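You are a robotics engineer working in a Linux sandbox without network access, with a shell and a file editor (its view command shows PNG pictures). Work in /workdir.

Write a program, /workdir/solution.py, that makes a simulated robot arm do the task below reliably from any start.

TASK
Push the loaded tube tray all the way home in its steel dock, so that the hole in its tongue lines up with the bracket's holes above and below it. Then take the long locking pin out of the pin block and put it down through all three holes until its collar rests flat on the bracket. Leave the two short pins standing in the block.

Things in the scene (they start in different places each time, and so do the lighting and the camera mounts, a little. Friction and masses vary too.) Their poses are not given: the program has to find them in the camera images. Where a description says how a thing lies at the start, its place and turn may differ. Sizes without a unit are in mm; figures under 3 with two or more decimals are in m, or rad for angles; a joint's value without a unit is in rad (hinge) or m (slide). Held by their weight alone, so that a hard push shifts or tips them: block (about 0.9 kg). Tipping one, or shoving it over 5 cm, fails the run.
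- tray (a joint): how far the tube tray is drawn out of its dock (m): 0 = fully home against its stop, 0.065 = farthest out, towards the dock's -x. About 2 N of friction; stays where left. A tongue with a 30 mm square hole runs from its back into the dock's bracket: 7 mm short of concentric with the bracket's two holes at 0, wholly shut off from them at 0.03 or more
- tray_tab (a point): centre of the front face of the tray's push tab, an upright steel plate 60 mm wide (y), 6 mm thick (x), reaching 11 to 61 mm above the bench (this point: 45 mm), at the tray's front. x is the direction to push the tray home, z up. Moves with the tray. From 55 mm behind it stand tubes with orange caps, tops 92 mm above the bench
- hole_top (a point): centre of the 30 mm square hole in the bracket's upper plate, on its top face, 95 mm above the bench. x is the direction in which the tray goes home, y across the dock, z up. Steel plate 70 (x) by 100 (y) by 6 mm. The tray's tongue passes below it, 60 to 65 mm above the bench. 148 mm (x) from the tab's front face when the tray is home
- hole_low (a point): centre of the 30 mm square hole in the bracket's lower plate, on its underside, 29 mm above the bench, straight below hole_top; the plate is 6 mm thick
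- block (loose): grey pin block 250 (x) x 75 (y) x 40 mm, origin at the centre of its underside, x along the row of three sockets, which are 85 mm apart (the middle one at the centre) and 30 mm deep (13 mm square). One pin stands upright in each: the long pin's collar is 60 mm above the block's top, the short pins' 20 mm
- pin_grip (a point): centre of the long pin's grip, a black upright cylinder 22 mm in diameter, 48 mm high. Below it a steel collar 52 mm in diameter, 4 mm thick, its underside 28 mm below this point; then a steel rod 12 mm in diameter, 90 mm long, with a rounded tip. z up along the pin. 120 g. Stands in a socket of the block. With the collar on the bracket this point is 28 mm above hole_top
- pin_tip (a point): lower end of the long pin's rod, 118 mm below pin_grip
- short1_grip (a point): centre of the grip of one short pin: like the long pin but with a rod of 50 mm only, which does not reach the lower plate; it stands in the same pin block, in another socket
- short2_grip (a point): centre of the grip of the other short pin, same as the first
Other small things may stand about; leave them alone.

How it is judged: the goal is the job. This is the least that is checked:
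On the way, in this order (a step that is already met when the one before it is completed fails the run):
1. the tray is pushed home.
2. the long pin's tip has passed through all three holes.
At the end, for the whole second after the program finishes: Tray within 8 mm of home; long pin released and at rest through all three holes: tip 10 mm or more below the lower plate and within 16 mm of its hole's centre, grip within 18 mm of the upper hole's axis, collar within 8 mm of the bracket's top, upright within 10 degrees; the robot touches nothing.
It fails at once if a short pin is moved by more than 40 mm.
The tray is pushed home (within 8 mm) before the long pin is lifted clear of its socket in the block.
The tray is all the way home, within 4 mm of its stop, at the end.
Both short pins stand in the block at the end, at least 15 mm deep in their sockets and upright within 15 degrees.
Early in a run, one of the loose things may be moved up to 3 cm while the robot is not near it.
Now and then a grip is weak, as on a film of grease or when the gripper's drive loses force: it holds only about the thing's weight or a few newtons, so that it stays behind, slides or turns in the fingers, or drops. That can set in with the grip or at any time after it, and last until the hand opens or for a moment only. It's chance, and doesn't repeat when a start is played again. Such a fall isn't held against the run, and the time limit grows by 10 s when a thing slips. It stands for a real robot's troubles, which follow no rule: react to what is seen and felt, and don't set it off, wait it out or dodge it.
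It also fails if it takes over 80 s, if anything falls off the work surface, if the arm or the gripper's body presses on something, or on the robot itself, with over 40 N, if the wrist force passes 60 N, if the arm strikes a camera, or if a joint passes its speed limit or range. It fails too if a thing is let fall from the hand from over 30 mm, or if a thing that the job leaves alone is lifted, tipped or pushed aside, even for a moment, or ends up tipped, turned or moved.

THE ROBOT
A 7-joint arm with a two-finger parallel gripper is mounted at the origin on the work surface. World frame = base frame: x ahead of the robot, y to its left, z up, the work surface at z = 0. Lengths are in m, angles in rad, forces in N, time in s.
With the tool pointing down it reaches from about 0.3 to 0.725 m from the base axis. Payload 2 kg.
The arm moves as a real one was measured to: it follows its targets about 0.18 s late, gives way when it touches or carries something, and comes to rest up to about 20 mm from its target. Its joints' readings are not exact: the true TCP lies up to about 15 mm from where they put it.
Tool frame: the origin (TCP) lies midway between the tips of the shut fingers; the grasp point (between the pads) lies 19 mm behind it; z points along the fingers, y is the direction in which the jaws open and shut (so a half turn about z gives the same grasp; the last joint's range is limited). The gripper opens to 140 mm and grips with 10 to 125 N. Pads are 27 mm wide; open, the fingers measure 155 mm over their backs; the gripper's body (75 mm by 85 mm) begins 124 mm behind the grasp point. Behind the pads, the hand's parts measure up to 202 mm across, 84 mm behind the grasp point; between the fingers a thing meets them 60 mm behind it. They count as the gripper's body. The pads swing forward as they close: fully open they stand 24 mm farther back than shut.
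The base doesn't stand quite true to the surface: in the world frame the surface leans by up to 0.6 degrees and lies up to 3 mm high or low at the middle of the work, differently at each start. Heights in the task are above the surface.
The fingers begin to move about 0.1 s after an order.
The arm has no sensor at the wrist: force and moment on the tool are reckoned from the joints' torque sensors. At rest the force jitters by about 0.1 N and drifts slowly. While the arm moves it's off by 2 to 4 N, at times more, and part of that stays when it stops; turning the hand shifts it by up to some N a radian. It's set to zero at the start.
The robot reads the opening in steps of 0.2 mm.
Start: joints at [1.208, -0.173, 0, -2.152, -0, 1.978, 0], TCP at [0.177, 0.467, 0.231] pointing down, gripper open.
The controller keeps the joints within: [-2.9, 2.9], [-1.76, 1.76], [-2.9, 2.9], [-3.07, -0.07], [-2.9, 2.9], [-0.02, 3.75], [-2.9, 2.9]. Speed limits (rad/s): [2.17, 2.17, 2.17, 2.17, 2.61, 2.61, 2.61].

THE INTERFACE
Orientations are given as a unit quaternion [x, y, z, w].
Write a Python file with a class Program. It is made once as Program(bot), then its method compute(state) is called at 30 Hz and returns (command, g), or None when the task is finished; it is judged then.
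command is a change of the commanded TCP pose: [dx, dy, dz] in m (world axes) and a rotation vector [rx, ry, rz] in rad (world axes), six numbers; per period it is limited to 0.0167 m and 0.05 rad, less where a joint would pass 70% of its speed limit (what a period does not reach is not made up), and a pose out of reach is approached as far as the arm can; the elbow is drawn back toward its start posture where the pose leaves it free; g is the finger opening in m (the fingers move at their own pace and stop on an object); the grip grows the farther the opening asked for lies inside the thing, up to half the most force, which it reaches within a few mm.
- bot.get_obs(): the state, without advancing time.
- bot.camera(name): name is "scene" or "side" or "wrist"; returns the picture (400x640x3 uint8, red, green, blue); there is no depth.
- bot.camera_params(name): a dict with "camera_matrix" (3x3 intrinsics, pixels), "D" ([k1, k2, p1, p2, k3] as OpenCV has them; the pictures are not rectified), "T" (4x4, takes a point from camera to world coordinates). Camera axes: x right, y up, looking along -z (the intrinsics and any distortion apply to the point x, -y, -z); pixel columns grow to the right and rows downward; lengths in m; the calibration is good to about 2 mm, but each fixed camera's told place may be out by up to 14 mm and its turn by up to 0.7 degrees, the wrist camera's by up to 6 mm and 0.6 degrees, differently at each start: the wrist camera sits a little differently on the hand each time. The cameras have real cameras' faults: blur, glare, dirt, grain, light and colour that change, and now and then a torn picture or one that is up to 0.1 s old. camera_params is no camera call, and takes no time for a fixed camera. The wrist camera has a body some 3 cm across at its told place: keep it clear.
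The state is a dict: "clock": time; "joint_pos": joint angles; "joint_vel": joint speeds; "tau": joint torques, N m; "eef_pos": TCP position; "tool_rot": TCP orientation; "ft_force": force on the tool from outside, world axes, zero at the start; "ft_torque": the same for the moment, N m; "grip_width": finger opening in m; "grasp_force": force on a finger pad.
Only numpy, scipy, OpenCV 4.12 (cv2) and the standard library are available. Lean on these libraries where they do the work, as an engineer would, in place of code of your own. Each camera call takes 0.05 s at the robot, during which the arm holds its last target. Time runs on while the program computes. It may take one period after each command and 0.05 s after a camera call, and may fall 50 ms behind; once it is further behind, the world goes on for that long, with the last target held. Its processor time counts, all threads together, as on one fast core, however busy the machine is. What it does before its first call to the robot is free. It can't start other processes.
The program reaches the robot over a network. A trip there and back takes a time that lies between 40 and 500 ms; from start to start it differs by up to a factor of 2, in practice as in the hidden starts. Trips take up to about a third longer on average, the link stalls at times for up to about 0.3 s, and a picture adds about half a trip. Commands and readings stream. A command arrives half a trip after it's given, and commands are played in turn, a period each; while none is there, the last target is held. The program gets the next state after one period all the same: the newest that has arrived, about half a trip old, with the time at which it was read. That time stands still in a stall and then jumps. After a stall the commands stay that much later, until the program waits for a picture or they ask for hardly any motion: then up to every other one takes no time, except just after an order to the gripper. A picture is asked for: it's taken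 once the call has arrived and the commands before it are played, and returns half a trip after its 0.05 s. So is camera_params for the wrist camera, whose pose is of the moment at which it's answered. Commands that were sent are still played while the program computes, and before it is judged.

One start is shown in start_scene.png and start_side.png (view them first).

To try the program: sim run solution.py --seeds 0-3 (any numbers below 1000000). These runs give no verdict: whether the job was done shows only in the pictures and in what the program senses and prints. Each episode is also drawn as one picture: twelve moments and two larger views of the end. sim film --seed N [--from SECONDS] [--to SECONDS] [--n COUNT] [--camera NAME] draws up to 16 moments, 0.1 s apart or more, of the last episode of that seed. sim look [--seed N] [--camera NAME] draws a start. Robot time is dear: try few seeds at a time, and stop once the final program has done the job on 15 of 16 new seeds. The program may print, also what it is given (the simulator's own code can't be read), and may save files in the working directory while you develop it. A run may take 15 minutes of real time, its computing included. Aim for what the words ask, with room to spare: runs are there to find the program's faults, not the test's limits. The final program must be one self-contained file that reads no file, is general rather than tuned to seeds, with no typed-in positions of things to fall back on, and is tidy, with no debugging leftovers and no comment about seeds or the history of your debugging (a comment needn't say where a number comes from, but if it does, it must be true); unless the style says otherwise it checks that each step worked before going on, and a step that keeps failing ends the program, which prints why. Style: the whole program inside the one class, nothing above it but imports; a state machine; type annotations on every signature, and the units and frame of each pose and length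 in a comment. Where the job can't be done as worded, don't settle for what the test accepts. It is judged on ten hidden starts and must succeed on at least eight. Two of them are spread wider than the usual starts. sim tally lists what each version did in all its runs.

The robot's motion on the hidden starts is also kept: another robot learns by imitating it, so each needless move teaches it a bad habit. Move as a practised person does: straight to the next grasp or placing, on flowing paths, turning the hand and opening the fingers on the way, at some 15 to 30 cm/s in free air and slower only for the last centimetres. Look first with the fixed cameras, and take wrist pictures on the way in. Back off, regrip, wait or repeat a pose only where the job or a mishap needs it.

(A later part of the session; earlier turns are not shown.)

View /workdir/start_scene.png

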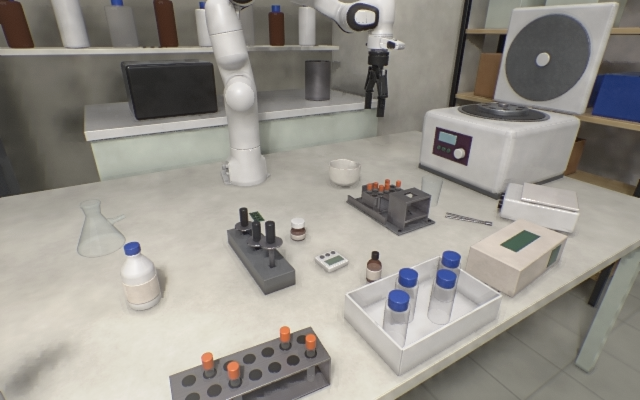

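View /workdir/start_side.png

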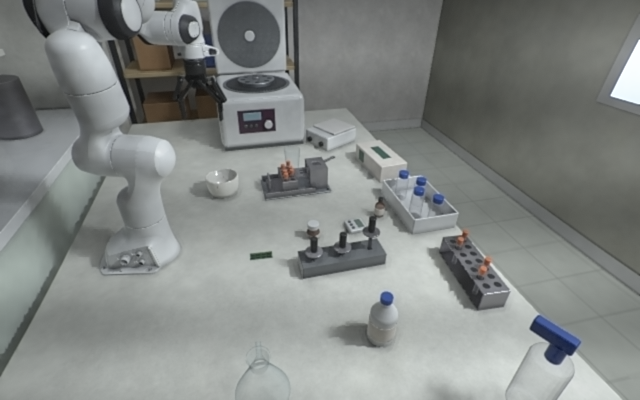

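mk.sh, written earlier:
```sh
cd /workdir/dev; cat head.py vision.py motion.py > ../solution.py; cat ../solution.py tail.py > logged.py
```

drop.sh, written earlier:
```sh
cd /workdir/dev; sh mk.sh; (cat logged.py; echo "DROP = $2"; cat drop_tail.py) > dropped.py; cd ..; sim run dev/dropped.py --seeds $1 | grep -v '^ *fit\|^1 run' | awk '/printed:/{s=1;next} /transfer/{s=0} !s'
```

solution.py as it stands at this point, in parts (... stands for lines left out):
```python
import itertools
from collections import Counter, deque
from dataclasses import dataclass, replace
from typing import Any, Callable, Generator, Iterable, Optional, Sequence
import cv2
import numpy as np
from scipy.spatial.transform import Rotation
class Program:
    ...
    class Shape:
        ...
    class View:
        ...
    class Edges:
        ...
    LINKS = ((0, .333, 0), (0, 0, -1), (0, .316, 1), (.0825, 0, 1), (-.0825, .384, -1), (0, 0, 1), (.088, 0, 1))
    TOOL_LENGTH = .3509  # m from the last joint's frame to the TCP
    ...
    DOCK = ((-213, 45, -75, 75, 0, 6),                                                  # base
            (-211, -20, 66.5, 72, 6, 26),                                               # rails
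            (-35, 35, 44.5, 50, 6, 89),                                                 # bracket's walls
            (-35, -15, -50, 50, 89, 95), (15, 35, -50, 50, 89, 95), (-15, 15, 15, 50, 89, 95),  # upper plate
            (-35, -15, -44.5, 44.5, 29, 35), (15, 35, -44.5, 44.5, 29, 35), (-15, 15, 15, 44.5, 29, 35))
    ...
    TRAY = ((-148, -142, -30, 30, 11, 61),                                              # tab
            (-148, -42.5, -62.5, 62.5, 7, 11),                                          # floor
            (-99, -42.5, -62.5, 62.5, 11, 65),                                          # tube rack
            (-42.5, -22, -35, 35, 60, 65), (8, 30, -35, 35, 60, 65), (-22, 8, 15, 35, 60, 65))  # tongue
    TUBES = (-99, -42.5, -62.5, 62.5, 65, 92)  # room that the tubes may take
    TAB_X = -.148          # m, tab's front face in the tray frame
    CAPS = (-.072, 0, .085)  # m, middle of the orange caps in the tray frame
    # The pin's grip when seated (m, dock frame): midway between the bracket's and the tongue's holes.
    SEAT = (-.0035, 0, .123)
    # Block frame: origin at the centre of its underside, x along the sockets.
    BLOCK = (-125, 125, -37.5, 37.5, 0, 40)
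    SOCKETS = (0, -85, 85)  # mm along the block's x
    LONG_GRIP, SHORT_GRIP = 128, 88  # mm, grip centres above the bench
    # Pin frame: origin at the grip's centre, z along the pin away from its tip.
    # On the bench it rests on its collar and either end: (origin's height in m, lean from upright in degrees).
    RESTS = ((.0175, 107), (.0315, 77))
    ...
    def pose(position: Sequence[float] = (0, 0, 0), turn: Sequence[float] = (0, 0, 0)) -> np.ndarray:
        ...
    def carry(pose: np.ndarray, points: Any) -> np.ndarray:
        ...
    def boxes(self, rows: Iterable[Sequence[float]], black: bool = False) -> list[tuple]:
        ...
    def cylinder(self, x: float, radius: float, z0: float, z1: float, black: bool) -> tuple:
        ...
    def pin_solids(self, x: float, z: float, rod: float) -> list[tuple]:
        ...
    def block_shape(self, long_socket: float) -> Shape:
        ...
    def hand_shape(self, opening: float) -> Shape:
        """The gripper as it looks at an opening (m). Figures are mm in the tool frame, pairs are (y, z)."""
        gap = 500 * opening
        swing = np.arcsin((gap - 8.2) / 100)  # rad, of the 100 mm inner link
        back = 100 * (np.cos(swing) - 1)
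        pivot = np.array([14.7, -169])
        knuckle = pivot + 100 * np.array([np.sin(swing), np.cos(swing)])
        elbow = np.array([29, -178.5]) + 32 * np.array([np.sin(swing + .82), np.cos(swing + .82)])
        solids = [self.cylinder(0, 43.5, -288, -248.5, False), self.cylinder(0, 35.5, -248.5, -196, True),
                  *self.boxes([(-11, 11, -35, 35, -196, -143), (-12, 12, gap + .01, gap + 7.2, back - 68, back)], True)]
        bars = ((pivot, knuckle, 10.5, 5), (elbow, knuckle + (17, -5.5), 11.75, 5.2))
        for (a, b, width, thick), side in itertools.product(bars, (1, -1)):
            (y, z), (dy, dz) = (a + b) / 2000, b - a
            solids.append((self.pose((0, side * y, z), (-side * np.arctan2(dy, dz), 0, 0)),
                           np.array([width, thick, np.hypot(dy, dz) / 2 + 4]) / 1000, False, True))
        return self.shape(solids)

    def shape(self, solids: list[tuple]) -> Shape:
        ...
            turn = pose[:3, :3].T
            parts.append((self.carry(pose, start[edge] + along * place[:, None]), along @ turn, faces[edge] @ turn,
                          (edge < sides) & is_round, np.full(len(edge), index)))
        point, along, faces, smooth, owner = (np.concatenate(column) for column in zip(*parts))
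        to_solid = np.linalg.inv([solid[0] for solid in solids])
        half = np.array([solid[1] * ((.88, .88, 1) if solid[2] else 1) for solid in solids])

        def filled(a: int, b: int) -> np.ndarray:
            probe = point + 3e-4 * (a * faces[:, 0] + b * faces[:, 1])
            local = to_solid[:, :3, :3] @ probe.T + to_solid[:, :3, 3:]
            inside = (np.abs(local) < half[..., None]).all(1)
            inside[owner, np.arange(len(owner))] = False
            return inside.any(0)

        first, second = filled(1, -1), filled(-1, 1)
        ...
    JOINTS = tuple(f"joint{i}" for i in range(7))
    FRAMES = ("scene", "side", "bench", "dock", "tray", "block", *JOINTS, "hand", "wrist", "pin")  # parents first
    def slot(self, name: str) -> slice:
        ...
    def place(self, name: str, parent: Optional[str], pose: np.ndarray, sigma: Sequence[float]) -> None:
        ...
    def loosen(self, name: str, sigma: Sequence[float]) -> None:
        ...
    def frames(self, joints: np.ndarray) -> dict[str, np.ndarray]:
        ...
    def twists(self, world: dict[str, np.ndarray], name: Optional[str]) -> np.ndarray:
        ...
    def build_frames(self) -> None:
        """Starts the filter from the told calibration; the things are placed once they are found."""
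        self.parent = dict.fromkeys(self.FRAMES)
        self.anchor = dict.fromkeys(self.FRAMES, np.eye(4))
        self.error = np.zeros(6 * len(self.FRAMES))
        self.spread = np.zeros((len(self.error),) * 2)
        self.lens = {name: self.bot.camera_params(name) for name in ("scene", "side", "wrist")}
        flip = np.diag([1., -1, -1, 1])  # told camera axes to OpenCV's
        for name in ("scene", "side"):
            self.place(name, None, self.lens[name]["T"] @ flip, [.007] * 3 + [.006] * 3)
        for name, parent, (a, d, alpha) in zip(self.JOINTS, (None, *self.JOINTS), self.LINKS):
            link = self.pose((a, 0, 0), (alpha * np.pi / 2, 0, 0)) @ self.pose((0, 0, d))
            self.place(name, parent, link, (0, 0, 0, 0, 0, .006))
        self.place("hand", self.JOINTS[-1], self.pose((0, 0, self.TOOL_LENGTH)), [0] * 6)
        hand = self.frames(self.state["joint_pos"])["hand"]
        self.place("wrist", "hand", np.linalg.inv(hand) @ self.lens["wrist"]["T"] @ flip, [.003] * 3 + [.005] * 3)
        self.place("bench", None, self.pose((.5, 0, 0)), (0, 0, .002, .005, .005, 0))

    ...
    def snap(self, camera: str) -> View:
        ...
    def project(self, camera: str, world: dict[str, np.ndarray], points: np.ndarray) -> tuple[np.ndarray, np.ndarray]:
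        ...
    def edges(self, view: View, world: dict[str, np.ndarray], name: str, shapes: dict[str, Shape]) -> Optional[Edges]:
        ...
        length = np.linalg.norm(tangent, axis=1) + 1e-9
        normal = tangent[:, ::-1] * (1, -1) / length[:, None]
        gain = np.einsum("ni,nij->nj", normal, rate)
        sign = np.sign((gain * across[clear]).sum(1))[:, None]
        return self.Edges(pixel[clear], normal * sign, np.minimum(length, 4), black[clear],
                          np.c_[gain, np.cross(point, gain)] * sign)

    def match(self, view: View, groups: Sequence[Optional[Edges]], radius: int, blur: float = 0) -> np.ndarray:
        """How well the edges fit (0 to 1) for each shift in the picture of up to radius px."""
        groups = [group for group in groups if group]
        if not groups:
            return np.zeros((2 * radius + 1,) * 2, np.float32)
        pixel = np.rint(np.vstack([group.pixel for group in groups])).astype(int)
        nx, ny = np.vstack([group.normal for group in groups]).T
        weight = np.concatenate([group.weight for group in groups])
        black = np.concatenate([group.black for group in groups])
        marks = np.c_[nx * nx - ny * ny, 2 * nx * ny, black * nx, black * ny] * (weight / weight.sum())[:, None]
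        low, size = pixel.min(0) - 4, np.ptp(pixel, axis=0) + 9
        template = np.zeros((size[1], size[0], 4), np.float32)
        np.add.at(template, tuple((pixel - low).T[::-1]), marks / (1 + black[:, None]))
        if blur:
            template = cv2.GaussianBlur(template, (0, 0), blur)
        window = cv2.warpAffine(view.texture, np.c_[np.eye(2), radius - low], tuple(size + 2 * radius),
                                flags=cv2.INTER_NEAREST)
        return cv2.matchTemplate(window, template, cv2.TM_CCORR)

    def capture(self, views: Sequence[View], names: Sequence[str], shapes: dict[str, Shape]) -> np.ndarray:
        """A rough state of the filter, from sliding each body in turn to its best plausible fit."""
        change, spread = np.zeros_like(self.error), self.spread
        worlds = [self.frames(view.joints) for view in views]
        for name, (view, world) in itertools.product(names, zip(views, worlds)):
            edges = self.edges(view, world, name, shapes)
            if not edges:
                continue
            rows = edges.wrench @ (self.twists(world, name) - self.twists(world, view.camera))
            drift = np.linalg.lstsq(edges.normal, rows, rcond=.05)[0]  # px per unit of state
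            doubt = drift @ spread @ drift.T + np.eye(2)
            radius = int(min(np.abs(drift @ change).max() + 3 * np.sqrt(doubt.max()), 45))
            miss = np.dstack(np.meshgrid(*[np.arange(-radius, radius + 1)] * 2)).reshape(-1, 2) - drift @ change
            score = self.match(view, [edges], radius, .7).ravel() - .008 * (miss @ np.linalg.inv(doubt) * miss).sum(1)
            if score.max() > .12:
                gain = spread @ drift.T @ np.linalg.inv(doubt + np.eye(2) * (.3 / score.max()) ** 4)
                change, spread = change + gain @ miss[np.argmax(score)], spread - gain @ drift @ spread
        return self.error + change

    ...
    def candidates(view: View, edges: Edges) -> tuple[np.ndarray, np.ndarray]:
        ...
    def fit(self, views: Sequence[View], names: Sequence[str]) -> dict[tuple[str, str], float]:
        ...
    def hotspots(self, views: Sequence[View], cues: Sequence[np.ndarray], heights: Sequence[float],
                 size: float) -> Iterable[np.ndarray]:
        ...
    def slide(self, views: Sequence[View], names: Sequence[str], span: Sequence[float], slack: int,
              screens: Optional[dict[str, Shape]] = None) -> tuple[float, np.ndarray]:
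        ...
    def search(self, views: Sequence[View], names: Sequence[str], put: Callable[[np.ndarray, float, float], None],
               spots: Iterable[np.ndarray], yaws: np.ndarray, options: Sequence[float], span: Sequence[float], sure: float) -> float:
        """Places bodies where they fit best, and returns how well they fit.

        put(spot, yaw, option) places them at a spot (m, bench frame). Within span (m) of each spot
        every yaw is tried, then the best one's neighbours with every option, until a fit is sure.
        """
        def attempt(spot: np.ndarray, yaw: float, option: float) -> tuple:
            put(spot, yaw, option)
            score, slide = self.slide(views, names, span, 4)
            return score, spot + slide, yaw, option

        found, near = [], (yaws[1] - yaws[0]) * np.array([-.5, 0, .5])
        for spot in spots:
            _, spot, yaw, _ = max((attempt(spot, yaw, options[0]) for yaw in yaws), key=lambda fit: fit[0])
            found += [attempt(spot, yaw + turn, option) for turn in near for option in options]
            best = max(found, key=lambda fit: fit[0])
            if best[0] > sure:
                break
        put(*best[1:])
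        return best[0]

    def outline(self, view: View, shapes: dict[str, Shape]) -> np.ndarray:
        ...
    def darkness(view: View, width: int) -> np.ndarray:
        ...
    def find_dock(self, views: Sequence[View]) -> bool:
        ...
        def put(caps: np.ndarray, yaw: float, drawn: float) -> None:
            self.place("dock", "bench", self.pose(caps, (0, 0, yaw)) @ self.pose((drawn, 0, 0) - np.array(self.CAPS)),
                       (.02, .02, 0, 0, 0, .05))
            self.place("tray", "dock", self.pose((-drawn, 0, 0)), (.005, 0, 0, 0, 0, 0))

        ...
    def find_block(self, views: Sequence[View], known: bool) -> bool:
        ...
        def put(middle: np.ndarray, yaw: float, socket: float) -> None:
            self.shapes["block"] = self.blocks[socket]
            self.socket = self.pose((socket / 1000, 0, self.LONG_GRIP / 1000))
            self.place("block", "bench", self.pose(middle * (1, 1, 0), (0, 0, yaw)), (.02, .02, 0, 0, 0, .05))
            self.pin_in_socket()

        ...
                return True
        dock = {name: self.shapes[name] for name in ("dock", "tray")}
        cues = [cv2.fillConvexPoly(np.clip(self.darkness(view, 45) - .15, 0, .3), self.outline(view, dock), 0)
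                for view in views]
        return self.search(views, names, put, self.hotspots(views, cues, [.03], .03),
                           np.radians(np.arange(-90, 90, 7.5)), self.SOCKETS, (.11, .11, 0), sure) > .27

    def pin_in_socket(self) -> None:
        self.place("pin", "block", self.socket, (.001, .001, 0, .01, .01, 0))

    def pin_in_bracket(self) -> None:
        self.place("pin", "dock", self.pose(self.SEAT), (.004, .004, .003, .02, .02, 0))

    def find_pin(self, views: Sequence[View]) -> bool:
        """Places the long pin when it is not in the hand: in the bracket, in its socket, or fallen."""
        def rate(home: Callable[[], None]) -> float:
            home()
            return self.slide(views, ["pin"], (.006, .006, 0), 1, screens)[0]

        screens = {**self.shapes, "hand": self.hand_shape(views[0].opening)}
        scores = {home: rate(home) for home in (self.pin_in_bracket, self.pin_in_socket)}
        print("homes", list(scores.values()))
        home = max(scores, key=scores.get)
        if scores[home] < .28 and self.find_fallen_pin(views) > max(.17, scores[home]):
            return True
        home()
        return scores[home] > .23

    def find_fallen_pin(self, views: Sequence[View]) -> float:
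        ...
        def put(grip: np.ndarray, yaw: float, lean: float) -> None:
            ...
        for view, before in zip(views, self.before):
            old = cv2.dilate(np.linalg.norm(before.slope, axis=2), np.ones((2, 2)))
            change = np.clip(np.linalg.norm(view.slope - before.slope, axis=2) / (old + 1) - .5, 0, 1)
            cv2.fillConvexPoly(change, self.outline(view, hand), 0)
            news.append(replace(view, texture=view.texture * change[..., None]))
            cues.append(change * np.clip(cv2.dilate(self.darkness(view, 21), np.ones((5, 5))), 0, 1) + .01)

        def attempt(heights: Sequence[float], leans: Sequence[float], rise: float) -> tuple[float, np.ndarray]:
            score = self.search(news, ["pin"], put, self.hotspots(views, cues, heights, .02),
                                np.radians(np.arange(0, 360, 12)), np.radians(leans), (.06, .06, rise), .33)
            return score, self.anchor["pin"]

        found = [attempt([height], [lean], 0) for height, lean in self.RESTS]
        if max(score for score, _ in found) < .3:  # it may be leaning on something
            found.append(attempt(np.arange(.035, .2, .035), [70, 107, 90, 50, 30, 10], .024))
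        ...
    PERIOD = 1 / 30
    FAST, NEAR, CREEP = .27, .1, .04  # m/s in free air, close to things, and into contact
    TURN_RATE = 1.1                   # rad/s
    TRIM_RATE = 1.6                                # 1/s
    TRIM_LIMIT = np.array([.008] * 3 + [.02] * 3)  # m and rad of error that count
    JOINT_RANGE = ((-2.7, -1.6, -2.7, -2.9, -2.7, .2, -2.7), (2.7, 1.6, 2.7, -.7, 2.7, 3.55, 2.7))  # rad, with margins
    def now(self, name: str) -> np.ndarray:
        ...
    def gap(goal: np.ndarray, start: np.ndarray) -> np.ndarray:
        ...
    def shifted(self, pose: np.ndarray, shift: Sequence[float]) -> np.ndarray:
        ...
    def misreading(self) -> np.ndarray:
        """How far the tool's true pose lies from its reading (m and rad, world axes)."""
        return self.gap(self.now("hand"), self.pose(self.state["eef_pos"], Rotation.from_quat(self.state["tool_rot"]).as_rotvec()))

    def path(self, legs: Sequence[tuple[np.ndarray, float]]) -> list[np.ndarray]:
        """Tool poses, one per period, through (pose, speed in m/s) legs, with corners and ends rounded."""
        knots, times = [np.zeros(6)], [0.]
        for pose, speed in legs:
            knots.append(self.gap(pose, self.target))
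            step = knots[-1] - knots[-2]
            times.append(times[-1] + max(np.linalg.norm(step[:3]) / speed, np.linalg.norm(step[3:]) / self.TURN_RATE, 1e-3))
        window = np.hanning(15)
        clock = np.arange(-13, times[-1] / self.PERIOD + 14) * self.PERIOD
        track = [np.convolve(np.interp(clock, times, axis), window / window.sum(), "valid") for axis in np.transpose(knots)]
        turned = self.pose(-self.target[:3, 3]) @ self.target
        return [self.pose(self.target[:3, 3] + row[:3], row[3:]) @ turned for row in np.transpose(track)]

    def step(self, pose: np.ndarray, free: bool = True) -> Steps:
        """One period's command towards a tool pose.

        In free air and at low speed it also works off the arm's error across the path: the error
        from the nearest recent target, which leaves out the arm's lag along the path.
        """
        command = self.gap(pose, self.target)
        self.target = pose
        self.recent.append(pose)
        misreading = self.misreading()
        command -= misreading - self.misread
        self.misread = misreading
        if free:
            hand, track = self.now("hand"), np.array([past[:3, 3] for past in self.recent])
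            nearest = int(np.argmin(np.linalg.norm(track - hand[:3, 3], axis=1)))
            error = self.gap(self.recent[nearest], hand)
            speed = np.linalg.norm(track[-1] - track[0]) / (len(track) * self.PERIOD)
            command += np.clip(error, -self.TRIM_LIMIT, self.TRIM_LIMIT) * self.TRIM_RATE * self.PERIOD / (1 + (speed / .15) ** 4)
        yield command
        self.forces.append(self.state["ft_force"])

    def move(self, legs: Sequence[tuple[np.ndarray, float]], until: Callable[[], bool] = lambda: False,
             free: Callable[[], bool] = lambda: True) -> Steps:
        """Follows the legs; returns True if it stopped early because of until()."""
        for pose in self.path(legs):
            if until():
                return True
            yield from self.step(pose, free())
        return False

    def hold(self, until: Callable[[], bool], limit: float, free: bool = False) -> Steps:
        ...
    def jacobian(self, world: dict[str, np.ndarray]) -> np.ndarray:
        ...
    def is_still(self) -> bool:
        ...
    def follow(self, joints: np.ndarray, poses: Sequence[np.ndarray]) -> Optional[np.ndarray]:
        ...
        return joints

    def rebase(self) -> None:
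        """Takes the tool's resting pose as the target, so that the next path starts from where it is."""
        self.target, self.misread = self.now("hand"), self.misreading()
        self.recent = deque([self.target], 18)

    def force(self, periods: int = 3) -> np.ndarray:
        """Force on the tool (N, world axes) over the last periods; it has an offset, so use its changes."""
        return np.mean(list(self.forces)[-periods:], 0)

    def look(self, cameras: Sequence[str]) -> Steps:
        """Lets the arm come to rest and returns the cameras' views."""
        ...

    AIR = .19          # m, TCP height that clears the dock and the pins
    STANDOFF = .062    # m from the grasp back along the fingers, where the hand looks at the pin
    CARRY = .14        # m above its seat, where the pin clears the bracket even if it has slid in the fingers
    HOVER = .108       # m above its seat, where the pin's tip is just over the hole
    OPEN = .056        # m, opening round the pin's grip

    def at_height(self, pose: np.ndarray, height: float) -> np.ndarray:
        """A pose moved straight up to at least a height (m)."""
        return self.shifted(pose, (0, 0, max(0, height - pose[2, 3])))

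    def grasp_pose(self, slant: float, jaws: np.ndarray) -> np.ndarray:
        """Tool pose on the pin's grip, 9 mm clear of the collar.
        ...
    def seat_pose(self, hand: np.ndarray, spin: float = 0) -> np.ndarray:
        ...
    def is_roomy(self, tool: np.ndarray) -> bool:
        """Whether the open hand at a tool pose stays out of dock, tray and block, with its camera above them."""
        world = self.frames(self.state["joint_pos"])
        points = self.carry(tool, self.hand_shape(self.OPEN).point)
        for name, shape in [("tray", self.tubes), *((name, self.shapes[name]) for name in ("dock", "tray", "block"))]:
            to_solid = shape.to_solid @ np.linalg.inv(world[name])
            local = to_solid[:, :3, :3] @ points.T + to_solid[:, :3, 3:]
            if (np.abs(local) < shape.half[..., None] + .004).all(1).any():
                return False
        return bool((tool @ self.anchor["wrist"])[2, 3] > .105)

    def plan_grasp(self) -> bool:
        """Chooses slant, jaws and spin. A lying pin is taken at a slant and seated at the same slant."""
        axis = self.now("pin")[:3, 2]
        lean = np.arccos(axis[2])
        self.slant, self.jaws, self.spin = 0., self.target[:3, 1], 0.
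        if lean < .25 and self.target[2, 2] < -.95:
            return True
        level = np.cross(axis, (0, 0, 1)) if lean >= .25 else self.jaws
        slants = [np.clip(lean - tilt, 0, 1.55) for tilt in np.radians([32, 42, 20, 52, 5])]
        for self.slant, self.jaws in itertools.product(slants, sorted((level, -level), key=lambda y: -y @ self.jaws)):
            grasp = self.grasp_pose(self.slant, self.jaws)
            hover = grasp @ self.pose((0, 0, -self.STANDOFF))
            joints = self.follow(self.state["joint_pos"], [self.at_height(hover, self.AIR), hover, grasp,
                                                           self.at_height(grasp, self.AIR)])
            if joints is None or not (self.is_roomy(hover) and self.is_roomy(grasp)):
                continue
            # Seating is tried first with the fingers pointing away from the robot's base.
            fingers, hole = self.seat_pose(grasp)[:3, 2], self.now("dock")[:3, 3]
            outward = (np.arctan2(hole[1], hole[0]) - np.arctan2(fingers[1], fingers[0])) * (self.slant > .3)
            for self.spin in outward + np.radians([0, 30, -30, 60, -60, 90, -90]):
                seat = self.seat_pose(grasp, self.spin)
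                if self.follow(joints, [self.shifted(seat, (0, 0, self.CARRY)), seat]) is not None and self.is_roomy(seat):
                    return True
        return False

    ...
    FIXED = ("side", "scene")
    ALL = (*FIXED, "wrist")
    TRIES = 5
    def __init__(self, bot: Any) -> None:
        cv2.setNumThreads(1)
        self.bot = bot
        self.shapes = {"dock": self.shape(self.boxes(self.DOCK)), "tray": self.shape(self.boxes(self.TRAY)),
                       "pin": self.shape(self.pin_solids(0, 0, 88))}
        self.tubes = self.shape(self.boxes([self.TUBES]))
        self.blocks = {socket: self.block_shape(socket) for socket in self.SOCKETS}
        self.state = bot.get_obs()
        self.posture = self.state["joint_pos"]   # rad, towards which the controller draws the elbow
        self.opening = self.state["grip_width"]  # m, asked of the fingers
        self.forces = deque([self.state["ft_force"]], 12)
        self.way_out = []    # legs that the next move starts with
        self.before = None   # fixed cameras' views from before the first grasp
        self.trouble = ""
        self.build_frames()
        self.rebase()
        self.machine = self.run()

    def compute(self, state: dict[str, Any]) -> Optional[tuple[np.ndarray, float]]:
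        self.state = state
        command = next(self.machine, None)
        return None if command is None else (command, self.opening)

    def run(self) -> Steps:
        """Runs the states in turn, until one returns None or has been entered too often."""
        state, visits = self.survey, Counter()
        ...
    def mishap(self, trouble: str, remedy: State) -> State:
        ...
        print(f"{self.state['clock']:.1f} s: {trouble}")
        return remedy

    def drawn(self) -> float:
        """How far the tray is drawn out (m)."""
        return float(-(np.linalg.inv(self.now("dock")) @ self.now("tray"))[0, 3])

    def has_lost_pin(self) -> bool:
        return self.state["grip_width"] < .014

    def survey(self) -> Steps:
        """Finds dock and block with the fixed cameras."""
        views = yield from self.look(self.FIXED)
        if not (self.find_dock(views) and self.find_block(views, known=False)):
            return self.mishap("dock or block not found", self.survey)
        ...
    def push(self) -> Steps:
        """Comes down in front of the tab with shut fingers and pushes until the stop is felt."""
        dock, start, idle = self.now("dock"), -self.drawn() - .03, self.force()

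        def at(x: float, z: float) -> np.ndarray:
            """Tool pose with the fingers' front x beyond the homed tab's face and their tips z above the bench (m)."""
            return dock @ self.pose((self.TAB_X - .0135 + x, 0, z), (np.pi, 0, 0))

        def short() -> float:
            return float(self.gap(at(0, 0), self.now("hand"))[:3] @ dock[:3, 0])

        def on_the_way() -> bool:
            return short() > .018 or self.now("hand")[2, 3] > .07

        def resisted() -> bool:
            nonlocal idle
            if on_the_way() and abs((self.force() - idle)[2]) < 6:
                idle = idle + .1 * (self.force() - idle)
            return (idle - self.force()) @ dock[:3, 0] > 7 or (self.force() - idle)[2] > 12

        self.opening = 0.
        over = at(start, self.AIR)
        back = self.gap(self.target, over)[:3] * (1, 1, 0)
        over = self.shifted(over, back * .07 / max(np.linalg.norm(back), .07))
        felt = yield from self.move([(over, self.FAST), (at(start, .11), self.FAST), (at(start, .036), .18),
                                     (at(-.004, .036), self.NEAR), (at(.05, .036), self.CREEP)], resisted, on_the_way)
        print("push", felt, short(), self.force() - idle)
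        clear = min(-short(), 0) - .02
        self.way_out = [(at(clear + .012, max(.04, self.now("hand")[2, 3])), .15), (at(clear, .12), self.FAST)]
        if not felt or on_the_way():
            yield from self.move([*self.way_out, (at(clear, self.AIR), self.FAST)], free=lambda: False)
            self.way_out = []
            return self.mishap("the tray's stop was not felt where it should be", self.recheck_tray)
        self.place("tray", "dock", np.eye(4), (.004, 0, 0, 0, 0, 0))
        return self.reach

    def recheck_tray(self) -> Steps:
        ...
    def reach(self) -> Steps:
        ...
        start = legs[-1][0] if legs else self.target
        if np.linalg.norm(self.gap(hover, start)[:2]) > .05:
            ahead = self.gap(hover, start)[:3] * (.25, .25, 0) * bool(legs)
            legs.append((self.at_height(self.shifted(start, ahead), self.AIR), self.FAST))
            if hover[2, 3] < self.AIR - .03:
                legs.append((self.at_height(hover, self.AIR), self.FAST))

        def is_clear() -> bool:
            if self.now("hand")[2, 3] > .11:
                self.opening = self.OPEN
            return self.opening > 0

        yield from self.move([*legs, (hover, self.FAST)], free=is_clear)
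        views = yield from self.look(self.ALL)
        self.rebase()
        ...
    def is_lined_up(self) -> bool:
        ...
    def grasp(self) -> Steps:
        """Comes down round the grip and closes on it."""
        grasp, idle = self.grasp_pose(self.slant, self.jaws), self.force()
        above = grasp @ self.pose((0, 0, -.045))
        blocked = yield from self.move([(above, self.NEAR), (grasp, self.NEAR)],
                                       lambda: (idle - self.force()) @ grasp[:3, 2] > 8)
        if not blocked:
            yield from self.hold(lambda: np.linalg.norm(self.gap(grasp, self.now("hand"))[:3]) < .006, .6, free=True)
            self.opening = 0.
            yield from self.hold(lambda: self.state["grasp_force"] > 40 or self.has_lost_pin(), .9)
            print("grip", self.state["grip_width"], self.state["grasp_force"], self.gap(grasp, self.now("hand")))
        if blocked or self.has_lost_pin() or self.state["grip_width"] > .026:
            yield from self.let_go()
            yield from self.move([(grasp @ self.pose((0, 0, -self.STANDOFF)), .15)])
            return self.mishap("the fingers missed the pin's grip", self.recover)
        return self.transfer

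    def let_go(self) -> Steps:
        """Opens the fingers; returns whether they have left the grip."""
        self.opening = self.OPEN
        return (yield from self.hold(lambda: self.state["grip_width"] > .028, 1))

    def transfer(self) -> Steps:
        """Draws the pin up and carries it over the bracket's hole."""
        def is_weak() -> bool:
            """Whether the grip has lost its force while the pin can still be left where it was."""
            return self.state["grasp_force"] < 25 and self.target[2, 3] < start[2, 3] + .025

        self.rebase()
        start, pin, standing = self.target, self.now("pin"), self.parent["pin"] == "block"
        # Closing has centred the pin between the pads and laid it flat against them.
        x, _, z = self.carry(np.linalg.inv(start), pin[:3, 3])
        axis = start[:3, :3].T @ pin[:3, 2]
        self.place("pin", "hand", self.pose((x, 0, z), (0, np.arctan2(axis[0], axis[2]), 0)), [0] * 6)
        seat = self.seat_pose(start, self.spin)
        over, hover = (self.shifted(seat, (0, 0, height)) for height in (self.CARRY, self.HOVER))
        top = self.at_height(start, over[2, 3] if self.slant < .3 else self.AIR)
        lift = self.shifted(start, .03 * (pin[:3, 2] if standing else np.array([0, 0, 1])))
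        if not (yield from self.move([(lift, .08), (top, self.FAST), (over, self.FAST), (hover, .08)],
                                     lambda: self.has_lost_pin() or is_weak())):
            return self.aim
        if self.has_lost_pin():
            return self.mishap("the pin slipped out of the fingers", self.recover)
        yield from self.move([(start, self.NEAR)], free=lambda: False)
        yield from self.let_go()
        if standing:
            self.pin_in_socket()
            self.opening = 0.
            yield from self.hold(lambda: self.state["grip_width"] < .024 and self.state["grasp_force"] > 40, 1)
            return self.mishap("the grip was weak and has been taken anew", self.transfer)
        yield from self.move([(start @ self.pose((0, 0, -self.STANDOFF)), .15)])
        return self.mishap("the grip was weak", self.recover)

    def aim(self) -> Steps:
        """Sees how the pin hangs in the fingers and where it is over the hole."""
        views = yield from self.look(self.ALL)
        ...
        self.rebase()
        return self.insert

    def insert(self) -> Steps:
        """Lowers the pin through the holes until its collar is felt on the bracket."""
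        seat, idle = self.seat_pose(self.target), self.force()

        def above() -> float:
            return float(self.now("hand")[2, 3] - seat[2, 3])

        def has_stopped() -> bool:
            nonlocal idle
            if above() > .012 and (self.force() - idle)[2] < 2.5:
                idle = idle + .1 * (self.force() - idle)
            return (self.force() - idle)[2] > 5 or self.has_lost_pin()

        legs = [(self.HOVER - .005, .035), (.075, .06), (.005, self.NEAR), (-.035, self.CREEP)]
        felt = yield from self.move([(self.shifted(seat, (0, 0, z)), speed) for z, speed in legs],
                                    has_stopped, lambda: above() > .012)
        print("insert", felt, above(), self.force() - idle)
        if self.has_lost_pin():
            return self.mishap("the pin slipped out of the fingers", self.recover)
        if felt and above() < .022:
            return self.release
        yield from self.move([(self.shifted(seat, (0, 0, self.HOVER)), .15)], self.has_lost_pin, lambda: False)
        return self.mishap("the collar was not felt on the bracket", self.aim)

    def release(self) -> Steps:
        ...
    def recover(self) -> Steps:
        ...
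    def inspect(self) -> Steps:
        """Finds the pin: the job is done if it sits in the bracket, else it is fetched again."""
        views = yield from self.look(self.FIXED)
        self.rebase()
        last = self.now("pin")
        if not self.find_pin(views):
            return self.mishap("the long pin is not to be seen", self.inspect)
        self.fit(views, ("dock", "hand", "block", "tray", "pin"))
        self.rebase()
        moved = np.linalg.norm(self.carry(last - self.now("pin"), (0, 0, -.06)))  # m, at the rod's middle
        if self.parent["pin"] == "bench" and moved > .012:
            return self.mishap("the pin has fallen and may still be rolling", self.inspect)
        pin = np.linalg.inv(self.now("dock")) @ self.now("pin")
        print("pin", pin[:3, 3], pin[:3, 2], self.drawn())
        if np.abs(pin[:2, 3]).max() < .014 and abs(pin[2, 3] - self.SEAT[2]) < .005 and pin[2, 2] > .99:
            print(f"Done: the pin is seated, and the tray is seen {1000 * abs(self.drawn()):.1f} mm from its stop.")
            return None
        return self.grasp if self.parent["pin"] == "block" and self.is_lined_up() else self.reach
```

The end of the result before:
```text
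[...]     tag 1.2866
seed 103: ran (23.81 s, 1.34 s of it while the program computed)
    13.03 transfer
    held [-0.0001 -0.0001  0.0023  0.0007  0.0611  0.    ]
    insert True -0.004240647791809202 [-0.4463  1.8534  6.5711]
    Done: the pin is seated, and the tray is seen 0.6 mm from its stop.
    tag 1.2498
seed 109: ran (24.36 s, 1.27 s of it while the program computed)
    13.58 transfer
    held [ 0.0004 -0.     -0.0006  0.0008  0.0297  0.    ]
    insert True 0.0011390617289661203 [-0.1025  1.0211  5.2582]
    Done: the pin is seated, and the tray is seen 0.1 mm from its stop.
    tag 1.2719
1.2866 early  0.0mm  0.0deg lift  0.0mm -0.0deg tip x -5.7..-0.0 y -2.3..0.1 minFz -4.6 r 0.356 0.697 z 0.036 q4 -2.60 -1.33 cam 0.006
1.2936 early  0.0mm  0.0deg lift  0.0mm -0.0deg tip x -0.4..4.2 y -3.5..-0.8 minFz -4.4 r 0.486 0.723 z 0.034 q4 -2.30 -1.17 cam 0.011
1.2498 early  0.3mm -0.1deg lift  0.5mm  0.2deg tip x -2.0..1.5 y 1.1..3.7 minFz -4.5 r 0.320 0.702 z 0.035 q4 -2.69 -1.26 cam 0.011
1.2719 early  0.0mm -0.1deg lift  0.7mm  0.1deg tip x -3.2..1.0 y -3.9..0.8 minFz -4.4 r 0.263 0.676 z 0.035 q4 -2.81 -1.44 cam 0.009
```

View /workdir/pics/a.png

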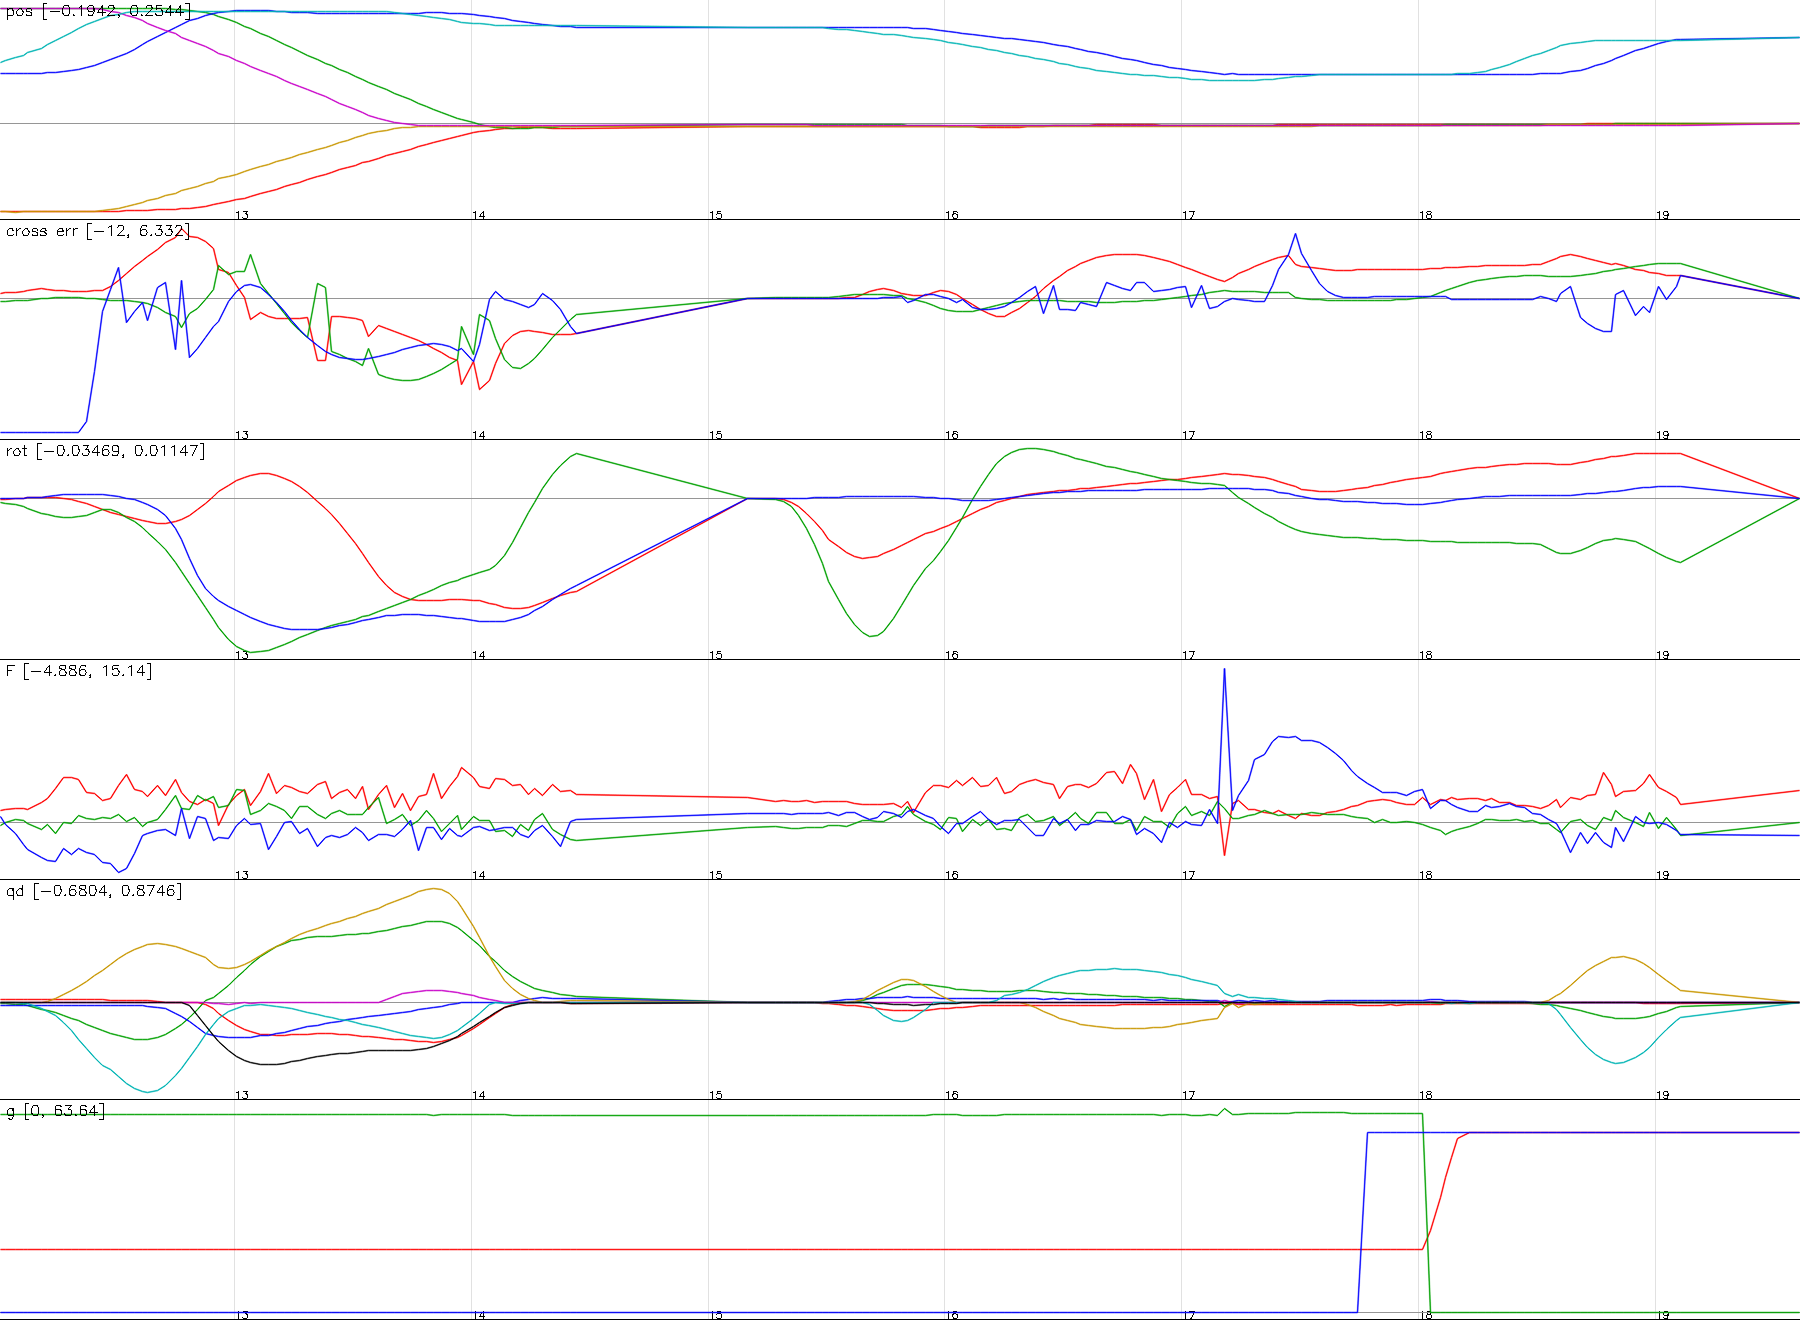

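```bash
cd /workdir/dev; python3 - <<'E'
import re
s=open('vision.py').read()
s=s.replace('''midway between the bracket's and the tongue's holes.
    SEAT = (-.0035, 0, .123)''','''between the bracket's and the tongue's holes.
    SEAT = (-.005, 0, .123)''').replace("(.006, .006, 0), 1, screens","(.009, .009, 0), 1, screens")
s=s.replace('''        print("homes", list(scores.values()))\n''','')
s=s.replace('''    def pin_in_socket(self) -> None:
''','''    def pin_in_socket(self) -> None:
        """Places the long pin upright in its socket."""
''').replace('''    def pin_in_bracket(self) -> None:
''','''    def pin_in_bracket(self) -> None:
        """Places the long pin seated in the bracket."""
''')
s=s.replace('''            self.socket = self.pose((socket / 1000, 0, self.LONG_GRIP / 1000))''','''            self.socket = self.pose((socket / 1000, 0, self.LONG_GRIP / 1000))  # long pin's pose, block frame''')
s=s.replace('''            solids.append((self.pose((0, side * y, z)''','''            solids.append((self.pose((0, side * y, z)''')
s=s.replace('''        solids = [self.cylinder(0, 43.5, -288, -248.5, False), self.cylinder(0, 35.5, -248.5, -196, True),
                  *self.boxes([(-11, 11, -35, 35, -196, -143), (-12, 12, gap + .01, gap + 7.2, back - 68, back)], True)]
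        bars =''','''        flange, body = self.cylinder(0, 43.5, -288, -248.5, False), self.cylinder(0, 35.5, -248.5, -196, True)
        palm, pad = (-11, 11, -35, 35, -196, -143), (-12, 12, gap + .01, gap + 7.2, back - 68, back)
        solids = [flange, body, *self.boxes([palm, pad], True)]
        bars =''')
s=s.replace('''        def filled(a: int, b: int) -> np.ndarray:
''','''        def filled(a: int, b: int) -> np.ndarray:
            """Whether another solid lies just outside (1) or inside (-1) each sample's two faces."""
''')
s=s.replace('''            score = self.match(view, [edges], radius, .7).ravel() - .008 * (miss @ np.linalg.inv(doubt) * miss).sum(1)
''','''            surprise = (miss @ np.linalg.inv(doubt) * miss).sum(1)
            score = self.match(view, [edges], radius, .7).ravel() - .008 * surprise
''').replace("radius: int, blur: float = 0)","radius: int, blur: float)").replace('''        if blur:
            template = cv2.GaussianBlur(template, (0, 0), blur)
''','''        template = cv2.GaussianBlur(template, (0, 0), blur)
''').replace("for each shift in the picture of up to radius px.","for each shift of up to radius px, blurred by blur px.")
s=s.replace('''               spots: Iterable[np.ndarray], yaws: np.ndarray, options: Sequence[float], span: Sequence[float], sure: float) -> float:''','''               spots: Iterable[np.ndarray], yaws: np.ndarray, options: Sequence[float], span: Sequence[float],
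               sure: float) -> float:''')
s=s.replace('''            self.place("dock", "bench", self.pose(caps, (0, 0, yaw)) @ self.pose((drawn, 0, 0) - np.array(self.CAPS)),
                       (.02, .02, 0, 0, 0, .05))''','''            dock = self.pose(caps, (0, 0, yaw)) @ self.pose(np.subtract((drawn, 0, 0), self.CAPS))  # bench frame
            self.place("dock", "bench", dock, (.02, .02, 0, 0, 0, .05))''')
s=s.replace("""        self.place("bench", None, self.pose((.5, 0, 0)), (0, 0, .002, .005, .005, 0))""","""        # The bench frame lies on the work surface, in the middle of the arm's reach.
        self.place("bench", None, self.pose((.5, 0, 0)), (0, 0, .002, .005, .005, 0))""")
s=s.replace('''        def attempt(heights: Sequence[float], leans: Sequence[float], rise: float) -> tuple[float, np.ndarray]:
''','''        def attempt(heights: Sequence[float], leans: Sequence[float], rise: float) -> tuple[float, np.ndarray]:
            """Best fit and its pose (bench frame) within rise of the heights (m), at the leans (degrees)."""
''')
open('vision.py','w').write(s)

s=open('motion.py').read()
s=re.sub(r'^ *print\((?:"push"|"drawn"|"grip"|"held"|"insert"|"pin"|f"\{self.state\[.clock.\]:.2f\} \{state).*\n','',s,flags=re.M)
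s=s.replace("TRIES = 5","TRIES = 6  # how often a state may be entered")
s=s.replace('''        return self.gap(self.now("hand"), self.pose(self.state["eef_pos"], Rotation.from_quat(self.state["tool_rot"]).as_rotvec()))''','''        reading = self.pose(self.state["eef_pos"], Rotation.from_quat(self.state["tool_rot"]).as_rotvec())
        return self.gap(self.now("hand"), reading)''')
s=s.replace('''            times.append(times[-1] + max(np.linalg.norm(step[:3]) / speed, np.linalg.norm(step[3:]) / self.TURN_RATE, 1e-3))
        window = np.hanning(15)
''','''            travel, turn = np.linalg.norm(step[:3]) / speed, np.linalg.norm(step[3:]) / self.TURN_RATE
            times.append(times[-1] + max(travel, turn, 1e-3))
        window = np.hanning(15) / np.hanning(15).sum()
''').replace("window / window.sum(), ","window, ")
s=s.replace('''            command += np.clip(error, -self.TRIM_LIMIT, self.TRIM_LIMIT) * self.TRIM_RATE * self.PERIOD / (1 + (speed / .15) ** 4)''','''            rate = self.TRIM_RATE / (1 + (speed / .15) ** 4)
            command += np.clip(error, -self.TRIM_LIMIT, self.TRIM_LIMIT) * rate * self.PERIOD''')
s=s.replace('''"""Follows the legs; returns True if it stopped early because of until()."""''','''"""Follows the legs, in free air while free(); returns True if it stopped early because of until()."""''')
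s=s.replace('''    def force(self, periods: int = 3) -> np.ndarray:''','''    def force(self) -> np.ndarray:''').replace("np.mean(list(self.forces)[-periods:], 0)","np.mean(self.forces, 0)").replace('''deque([self.state["ft_force"]], 12)''','''deque([self.state["ft_force"]], 3)''')
s=s.replace('''                if self.follow(joints, [self.shifted(seat, (0, 0, self.CARRY)), seat]) is not None and self.is_roomy(seat):''','''                over = self.shifted(seat, (0, 0, self.CARRY))
                if self.follow(joints, [over, seat]) is not None and self.is_roomy(seat):''')
s=s.replace('''        for name, shape in [("tray", self.tubes), *((name, self.shapes[name]) for name in ("dock", "tray", "block"))]:''','''        obstacles = [(name, self.shapes[name]) for name in ("dock", "tray", "block")] + [("tray", self.tubes)]
        for name, shape in obstacles:''')
# push
i=s.index("        def short() -> float:"); j=s.index("        clear = min(-short(), 0)")
s=s[:i]+'''        def short() -> float:
            """How far the fingers are from the homed tab's face (m)."""
            return float(self.gap(at(0, 0), self.now("hand"))[:3] @ dock[:3, 0])

        def on_the_way() -> bool:
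            return short() > .018 or self.now("hand")[2, 3] > .07

        def is_resisted() -> bool:
            nonlocal idle
            load = self.force() - idle
            if not on_the_way():
                return -load @ dock[:3, 0] > 7
            idle = idle + .1 * load
            return np.linalg.norm(load) > 13

        self.opening = 0.
        felt = yield from self.move([*self.swing_to(at(start, self.AIR)), (at(start, .11), self.FAST),
                                     (at(start, .036), .18), (at(-.004, .036), self.NEAR),
                                     (at(.05, .036), self.CREEP)], is_resisted, on_the_way)
'''+s[j:]
s=s.replace('''    def at_height(''','''    def swing_to(self, pose: np.ndarray) -> list[tuple[np.ndarray, float]]:
        """Legs that keep clear of the robot's base and end just short of a tool pose, ready to go down."""
        way = self.gap(pose, self.target)
        end = self.shifted(pose, way[:3] * (1, 1, 0) * -.07 / max(np.linalg.norm(way[:2]), .07))
        legs = []
        for share in (.25, .5, .75):
            step = share * self.gap(end, self.target)
            point = self.target[:3, 3] + step[:3]
            point[:2] *= max(1, .35 / np.hypot(*point[:2]))
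            legs.append((self.pose(point, step[3:]) @ self.pose(-self.target[:3, 3]) @ self.target, self.FAST))
        return [*legs, (end, self.FAST)]

    def at_height(''')
s=s.replace('''            if above() > .012 and (self.force() - idle)[2] < 2.5:
                idle = idle + .1 * (self.force() - idle)
            return (self.force() - idle)[2] > 5 or self.has_lost_pin()
''','''            load = self.force() - idle
            if above() > .012 and load[2] < 2.5:
                idle = idle + .1 * load
            return load[2] > (7 if above() > .005 else 5) or self.has_lost_pin()
''').replace('''        def above() -> float:
''','''        def above() -> float:
            """How far the pin is above its seat (m)."""
''')
s=s.replace('''        yield from self.let_go()
        if standing:
            self.pin_in_socket()
            self.opening = 0.
            yield from self.hold(lambda: self.state["grip_width"] < .024 and self.state["grasp_force"] > 40, 1)
            return self.mishap("the grip was weak and has been taken anew", self.transfer)
        yield from self.move([(start @ self.pose((0, 0, -self.STANDOFF)), .15)])
        return self.mishap("the grip was weak", self.recover)
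''','''        yield from self.let_go()
        if standing:
            self.pin_in_socket()
            if (yield from self.close()):
                return self.mishap("the grip was weak and has been taken anew", self.transfer)
        return self.mishap("the grip was weak", self.back_off)

    def back_off(self) -> Steps:
        """Withdraws the open fingers from a failed grasp."""
        yield from self.let_go()
        yield from self.move([(self.target @ self.pose((0, 0, -self.STANDOFF)), .15)], free=lambda: False)
        return self.recover
''')
i=s.index("        if not blocked:\n"); j=s.index("    def let_go(")
s=s[:i]+'''        if blocked:
            return self.mishap("the fingers met something on the way to the grip", self.back_off)
        yield from self.hold(lambda: np.linalg.norm(self.gap(grasp, self.now("hand"))[:3]) < .006, .6, free=True)
        if not (yield from self.close()):
            return self.mishap("the fingers missed the pin's grip", self.back_off)
        return self.transfer

    def close(self) -> Steps:
        """Closes the fingers; returns whether they have stopped on something as thick as the grip."""
        self.opening = 0.
        yield from self.hold(lambda: self.state["grasp_force"] > 40 or self.has_lost_pin(), 1.1)
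        return not self.has_lost_pin() and self.state["grip_width"] < .026

'''+s[j:]
s=s.replace('''    def has_lost_pin(self) -> bool:
''','''    def has_lost_pin(self) -> bool:
        """Whether the fingers have closed well past the pin's grip."""
''').replace('''-> Optional[tuple[np.ndarray, float]]:
''','''-> Optional[tuple[np.ndarray, float]]:
        """The next change of the TCP's pose (m, rad, world axes) and the opening (m); None when finished."""
''')
s=s.replace('''        def is_clear() -> bool:
''','''        def is_clear() -> bool:
            """Whether the hand has risen clear of the tray; opens the fingers once it has."""
''')
s=s.replace('''        if not (yield from self.move([(lift, .08), (top, self.FAST), (over, self.FAST), (hover, .08)],
                                     lambda: self.has_lost_pin() or is_weak())):''','''        # Arriving from above takes up the joints' friction in the direction in which the pin goes in.
        legs = [(lift, .08), (top, self.FAST), (over, self.FAST), (hover, .08)]
        if not (yield from self.move(legs, lambda: self.has_lost_pin() or is_weak())):''')
s=s.replace("(.005, self.NEAR), (-.035, self.CREEP)]","(.005, self.NEAR), (-.035, self.CREEP)]  # m above seat, m/s")
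s=s.replace('''        x, _, z = self.carry(np.linalg.inv(start), pin[:3, 3])''','''        x, _, z = self.carry(np.linalg.inv(start), pin[:3, 3])  # m, tool frame''')
s=s.replace('''        pin = np.linalg.inv(self.now("dock")) @ self.now("pin")''','''        pin = np.linalg.inv(self.now("dock")) @ self.now("pin")  # dock frame''')
s=s.replace('''        dock, start, idle = self.now("dock"), -self.drawn() - .03, self.force()
''','''        dock, idle = self.now("dock"), self.force()
        start = -self.drawn() - .03  # m from the homed tab's face along the dock's x
''').replace('''"""Tool pose with the fingers' front x beyond the homed tab's face and their tips z above the bench (m)."""''','''"""Tool pose with the fingers x (m) beyond the homed tab's face and z (m) above the bench."""''')
s=s.replace('''        self.slant, self.jaws, self.spin = 0., self.target[:3, 1], 0.''','''        self.slant, self.jaws, self.spin = 0., self.target[:3, 1], 0.  # rad, world axes, rad''')
open('motion.py','w').write(s)
s=open('tail.py').read()
open('tail.py','w').write(s)
E
sed -i "s/ | awk.*//; s/| grep -v '^ \*fit/| grep -v 'search\\\\|^ *fit/" drop.sh; sed -i 's/echo "DROP = $2"/echo "DROP = $2; SPAN = ${3:-.25}; WHEN = \\"${4:-transfer}\\""/' drop.sh
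cat > drop_tail.py <<'E'

_Q = Program
class Program(_Q):
    t0 = None; n = 0
    def transfer(s):
        if s.t0 is None and WHEN == 'transfer': s.t0 = s.n
        return _Q.transfer(s)
    def insert(s):
        if s.t0 is None and WHEN == 'insert': s.t0 = s.n
        print('    held', s.error[-6:])
        return _Q.insert(s)
    def compute(s, st):
        out = _Q.compute(s, st); s.n += 1
        if out is not None and s.t0 is not None and DROP <= (s.n - s.t0) / 30 < DROP + SPAN: out = (out[0], .025)
        return out
E
sh mk.sh; awk 'length>120{print FILENAME": "FNR": "length}' ../solution.py; grep -n "print" ../solution.py; sh drop.sh 10 0.45 0.6; sh drop.sh 11 0.45 0.2; sh drop.sh 12 0.8 0.3 insert
```

```text
793:                print(f"Giving up: step '{state.__name__}' keeps failing. Last trouble: {self.trouble}.")
800:        print(f"{self.state['clock']:.1f} s: {trouble}")
868:            print("Giving up: the pin lies where the arm cannot grasp it.")
1031:            print(f"Done: the pin is seated, and the tray is seen {1000 * abs(self.drawn()):.1f} mm from its stop.")
seed 10: ran (29.25 s, 1.49 s of it while the program computed)
  peaks (forces smoothed over 0.04 s; joint_speed as a share of its limit): {'wrist_N': 15.03, 'joint_speed': 0.28}
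  printed:
    13.7 s: the pin slipped out of the fingers
        held [-0.0012 -0.0005  0.0008 -0.0012  0.0127  0.    ]
    Done: the pin is seated, and the tray is seen 0.8 mm from its stop.
    tag 1.2623
seed 10 drawn, picture: /workdir/pics/film_56_10.png
seed 11: ran (24.01 s, 2.06 s of it while the program computed)
  peaks (forces smoothed over 0.04 s; joint_speed as a share of its limit): {'wrist_N': 16.76, 'joint_speed': 0.31}
  printed:
        held [ 0.0003  0.0006 -0.0183  0.0026 -0.0538  0.    ]
    Done: the pin is seated, and the tray is seen 0.7 mm from its stop.
    tag 1.2470
seed 11 drawn, picture: /workdir/pics/film_57_11.png
seed 12: ran (23.77 s, 1.33 s of it while the program computed)
  peaks (forces smoothed over 0.04 s; joint_speed as a share of its limit): {'wrist_N': 19.39, 'joint_speed': 0.33}
  printed:
    14.7 s: the grip was weak and has been taken anew
        held [-0.0001 -0.0002 -0.0008 -0.0019  0.0345  0.    ]
    20.7 s: the pin slipped out of the fingers
    Done: the pin is seated, and the tray is seen 0.1 mm from its stop.
    tag 1.2573
seed 12 drawn, picture: /workdir/pics/film_58_12.png
```

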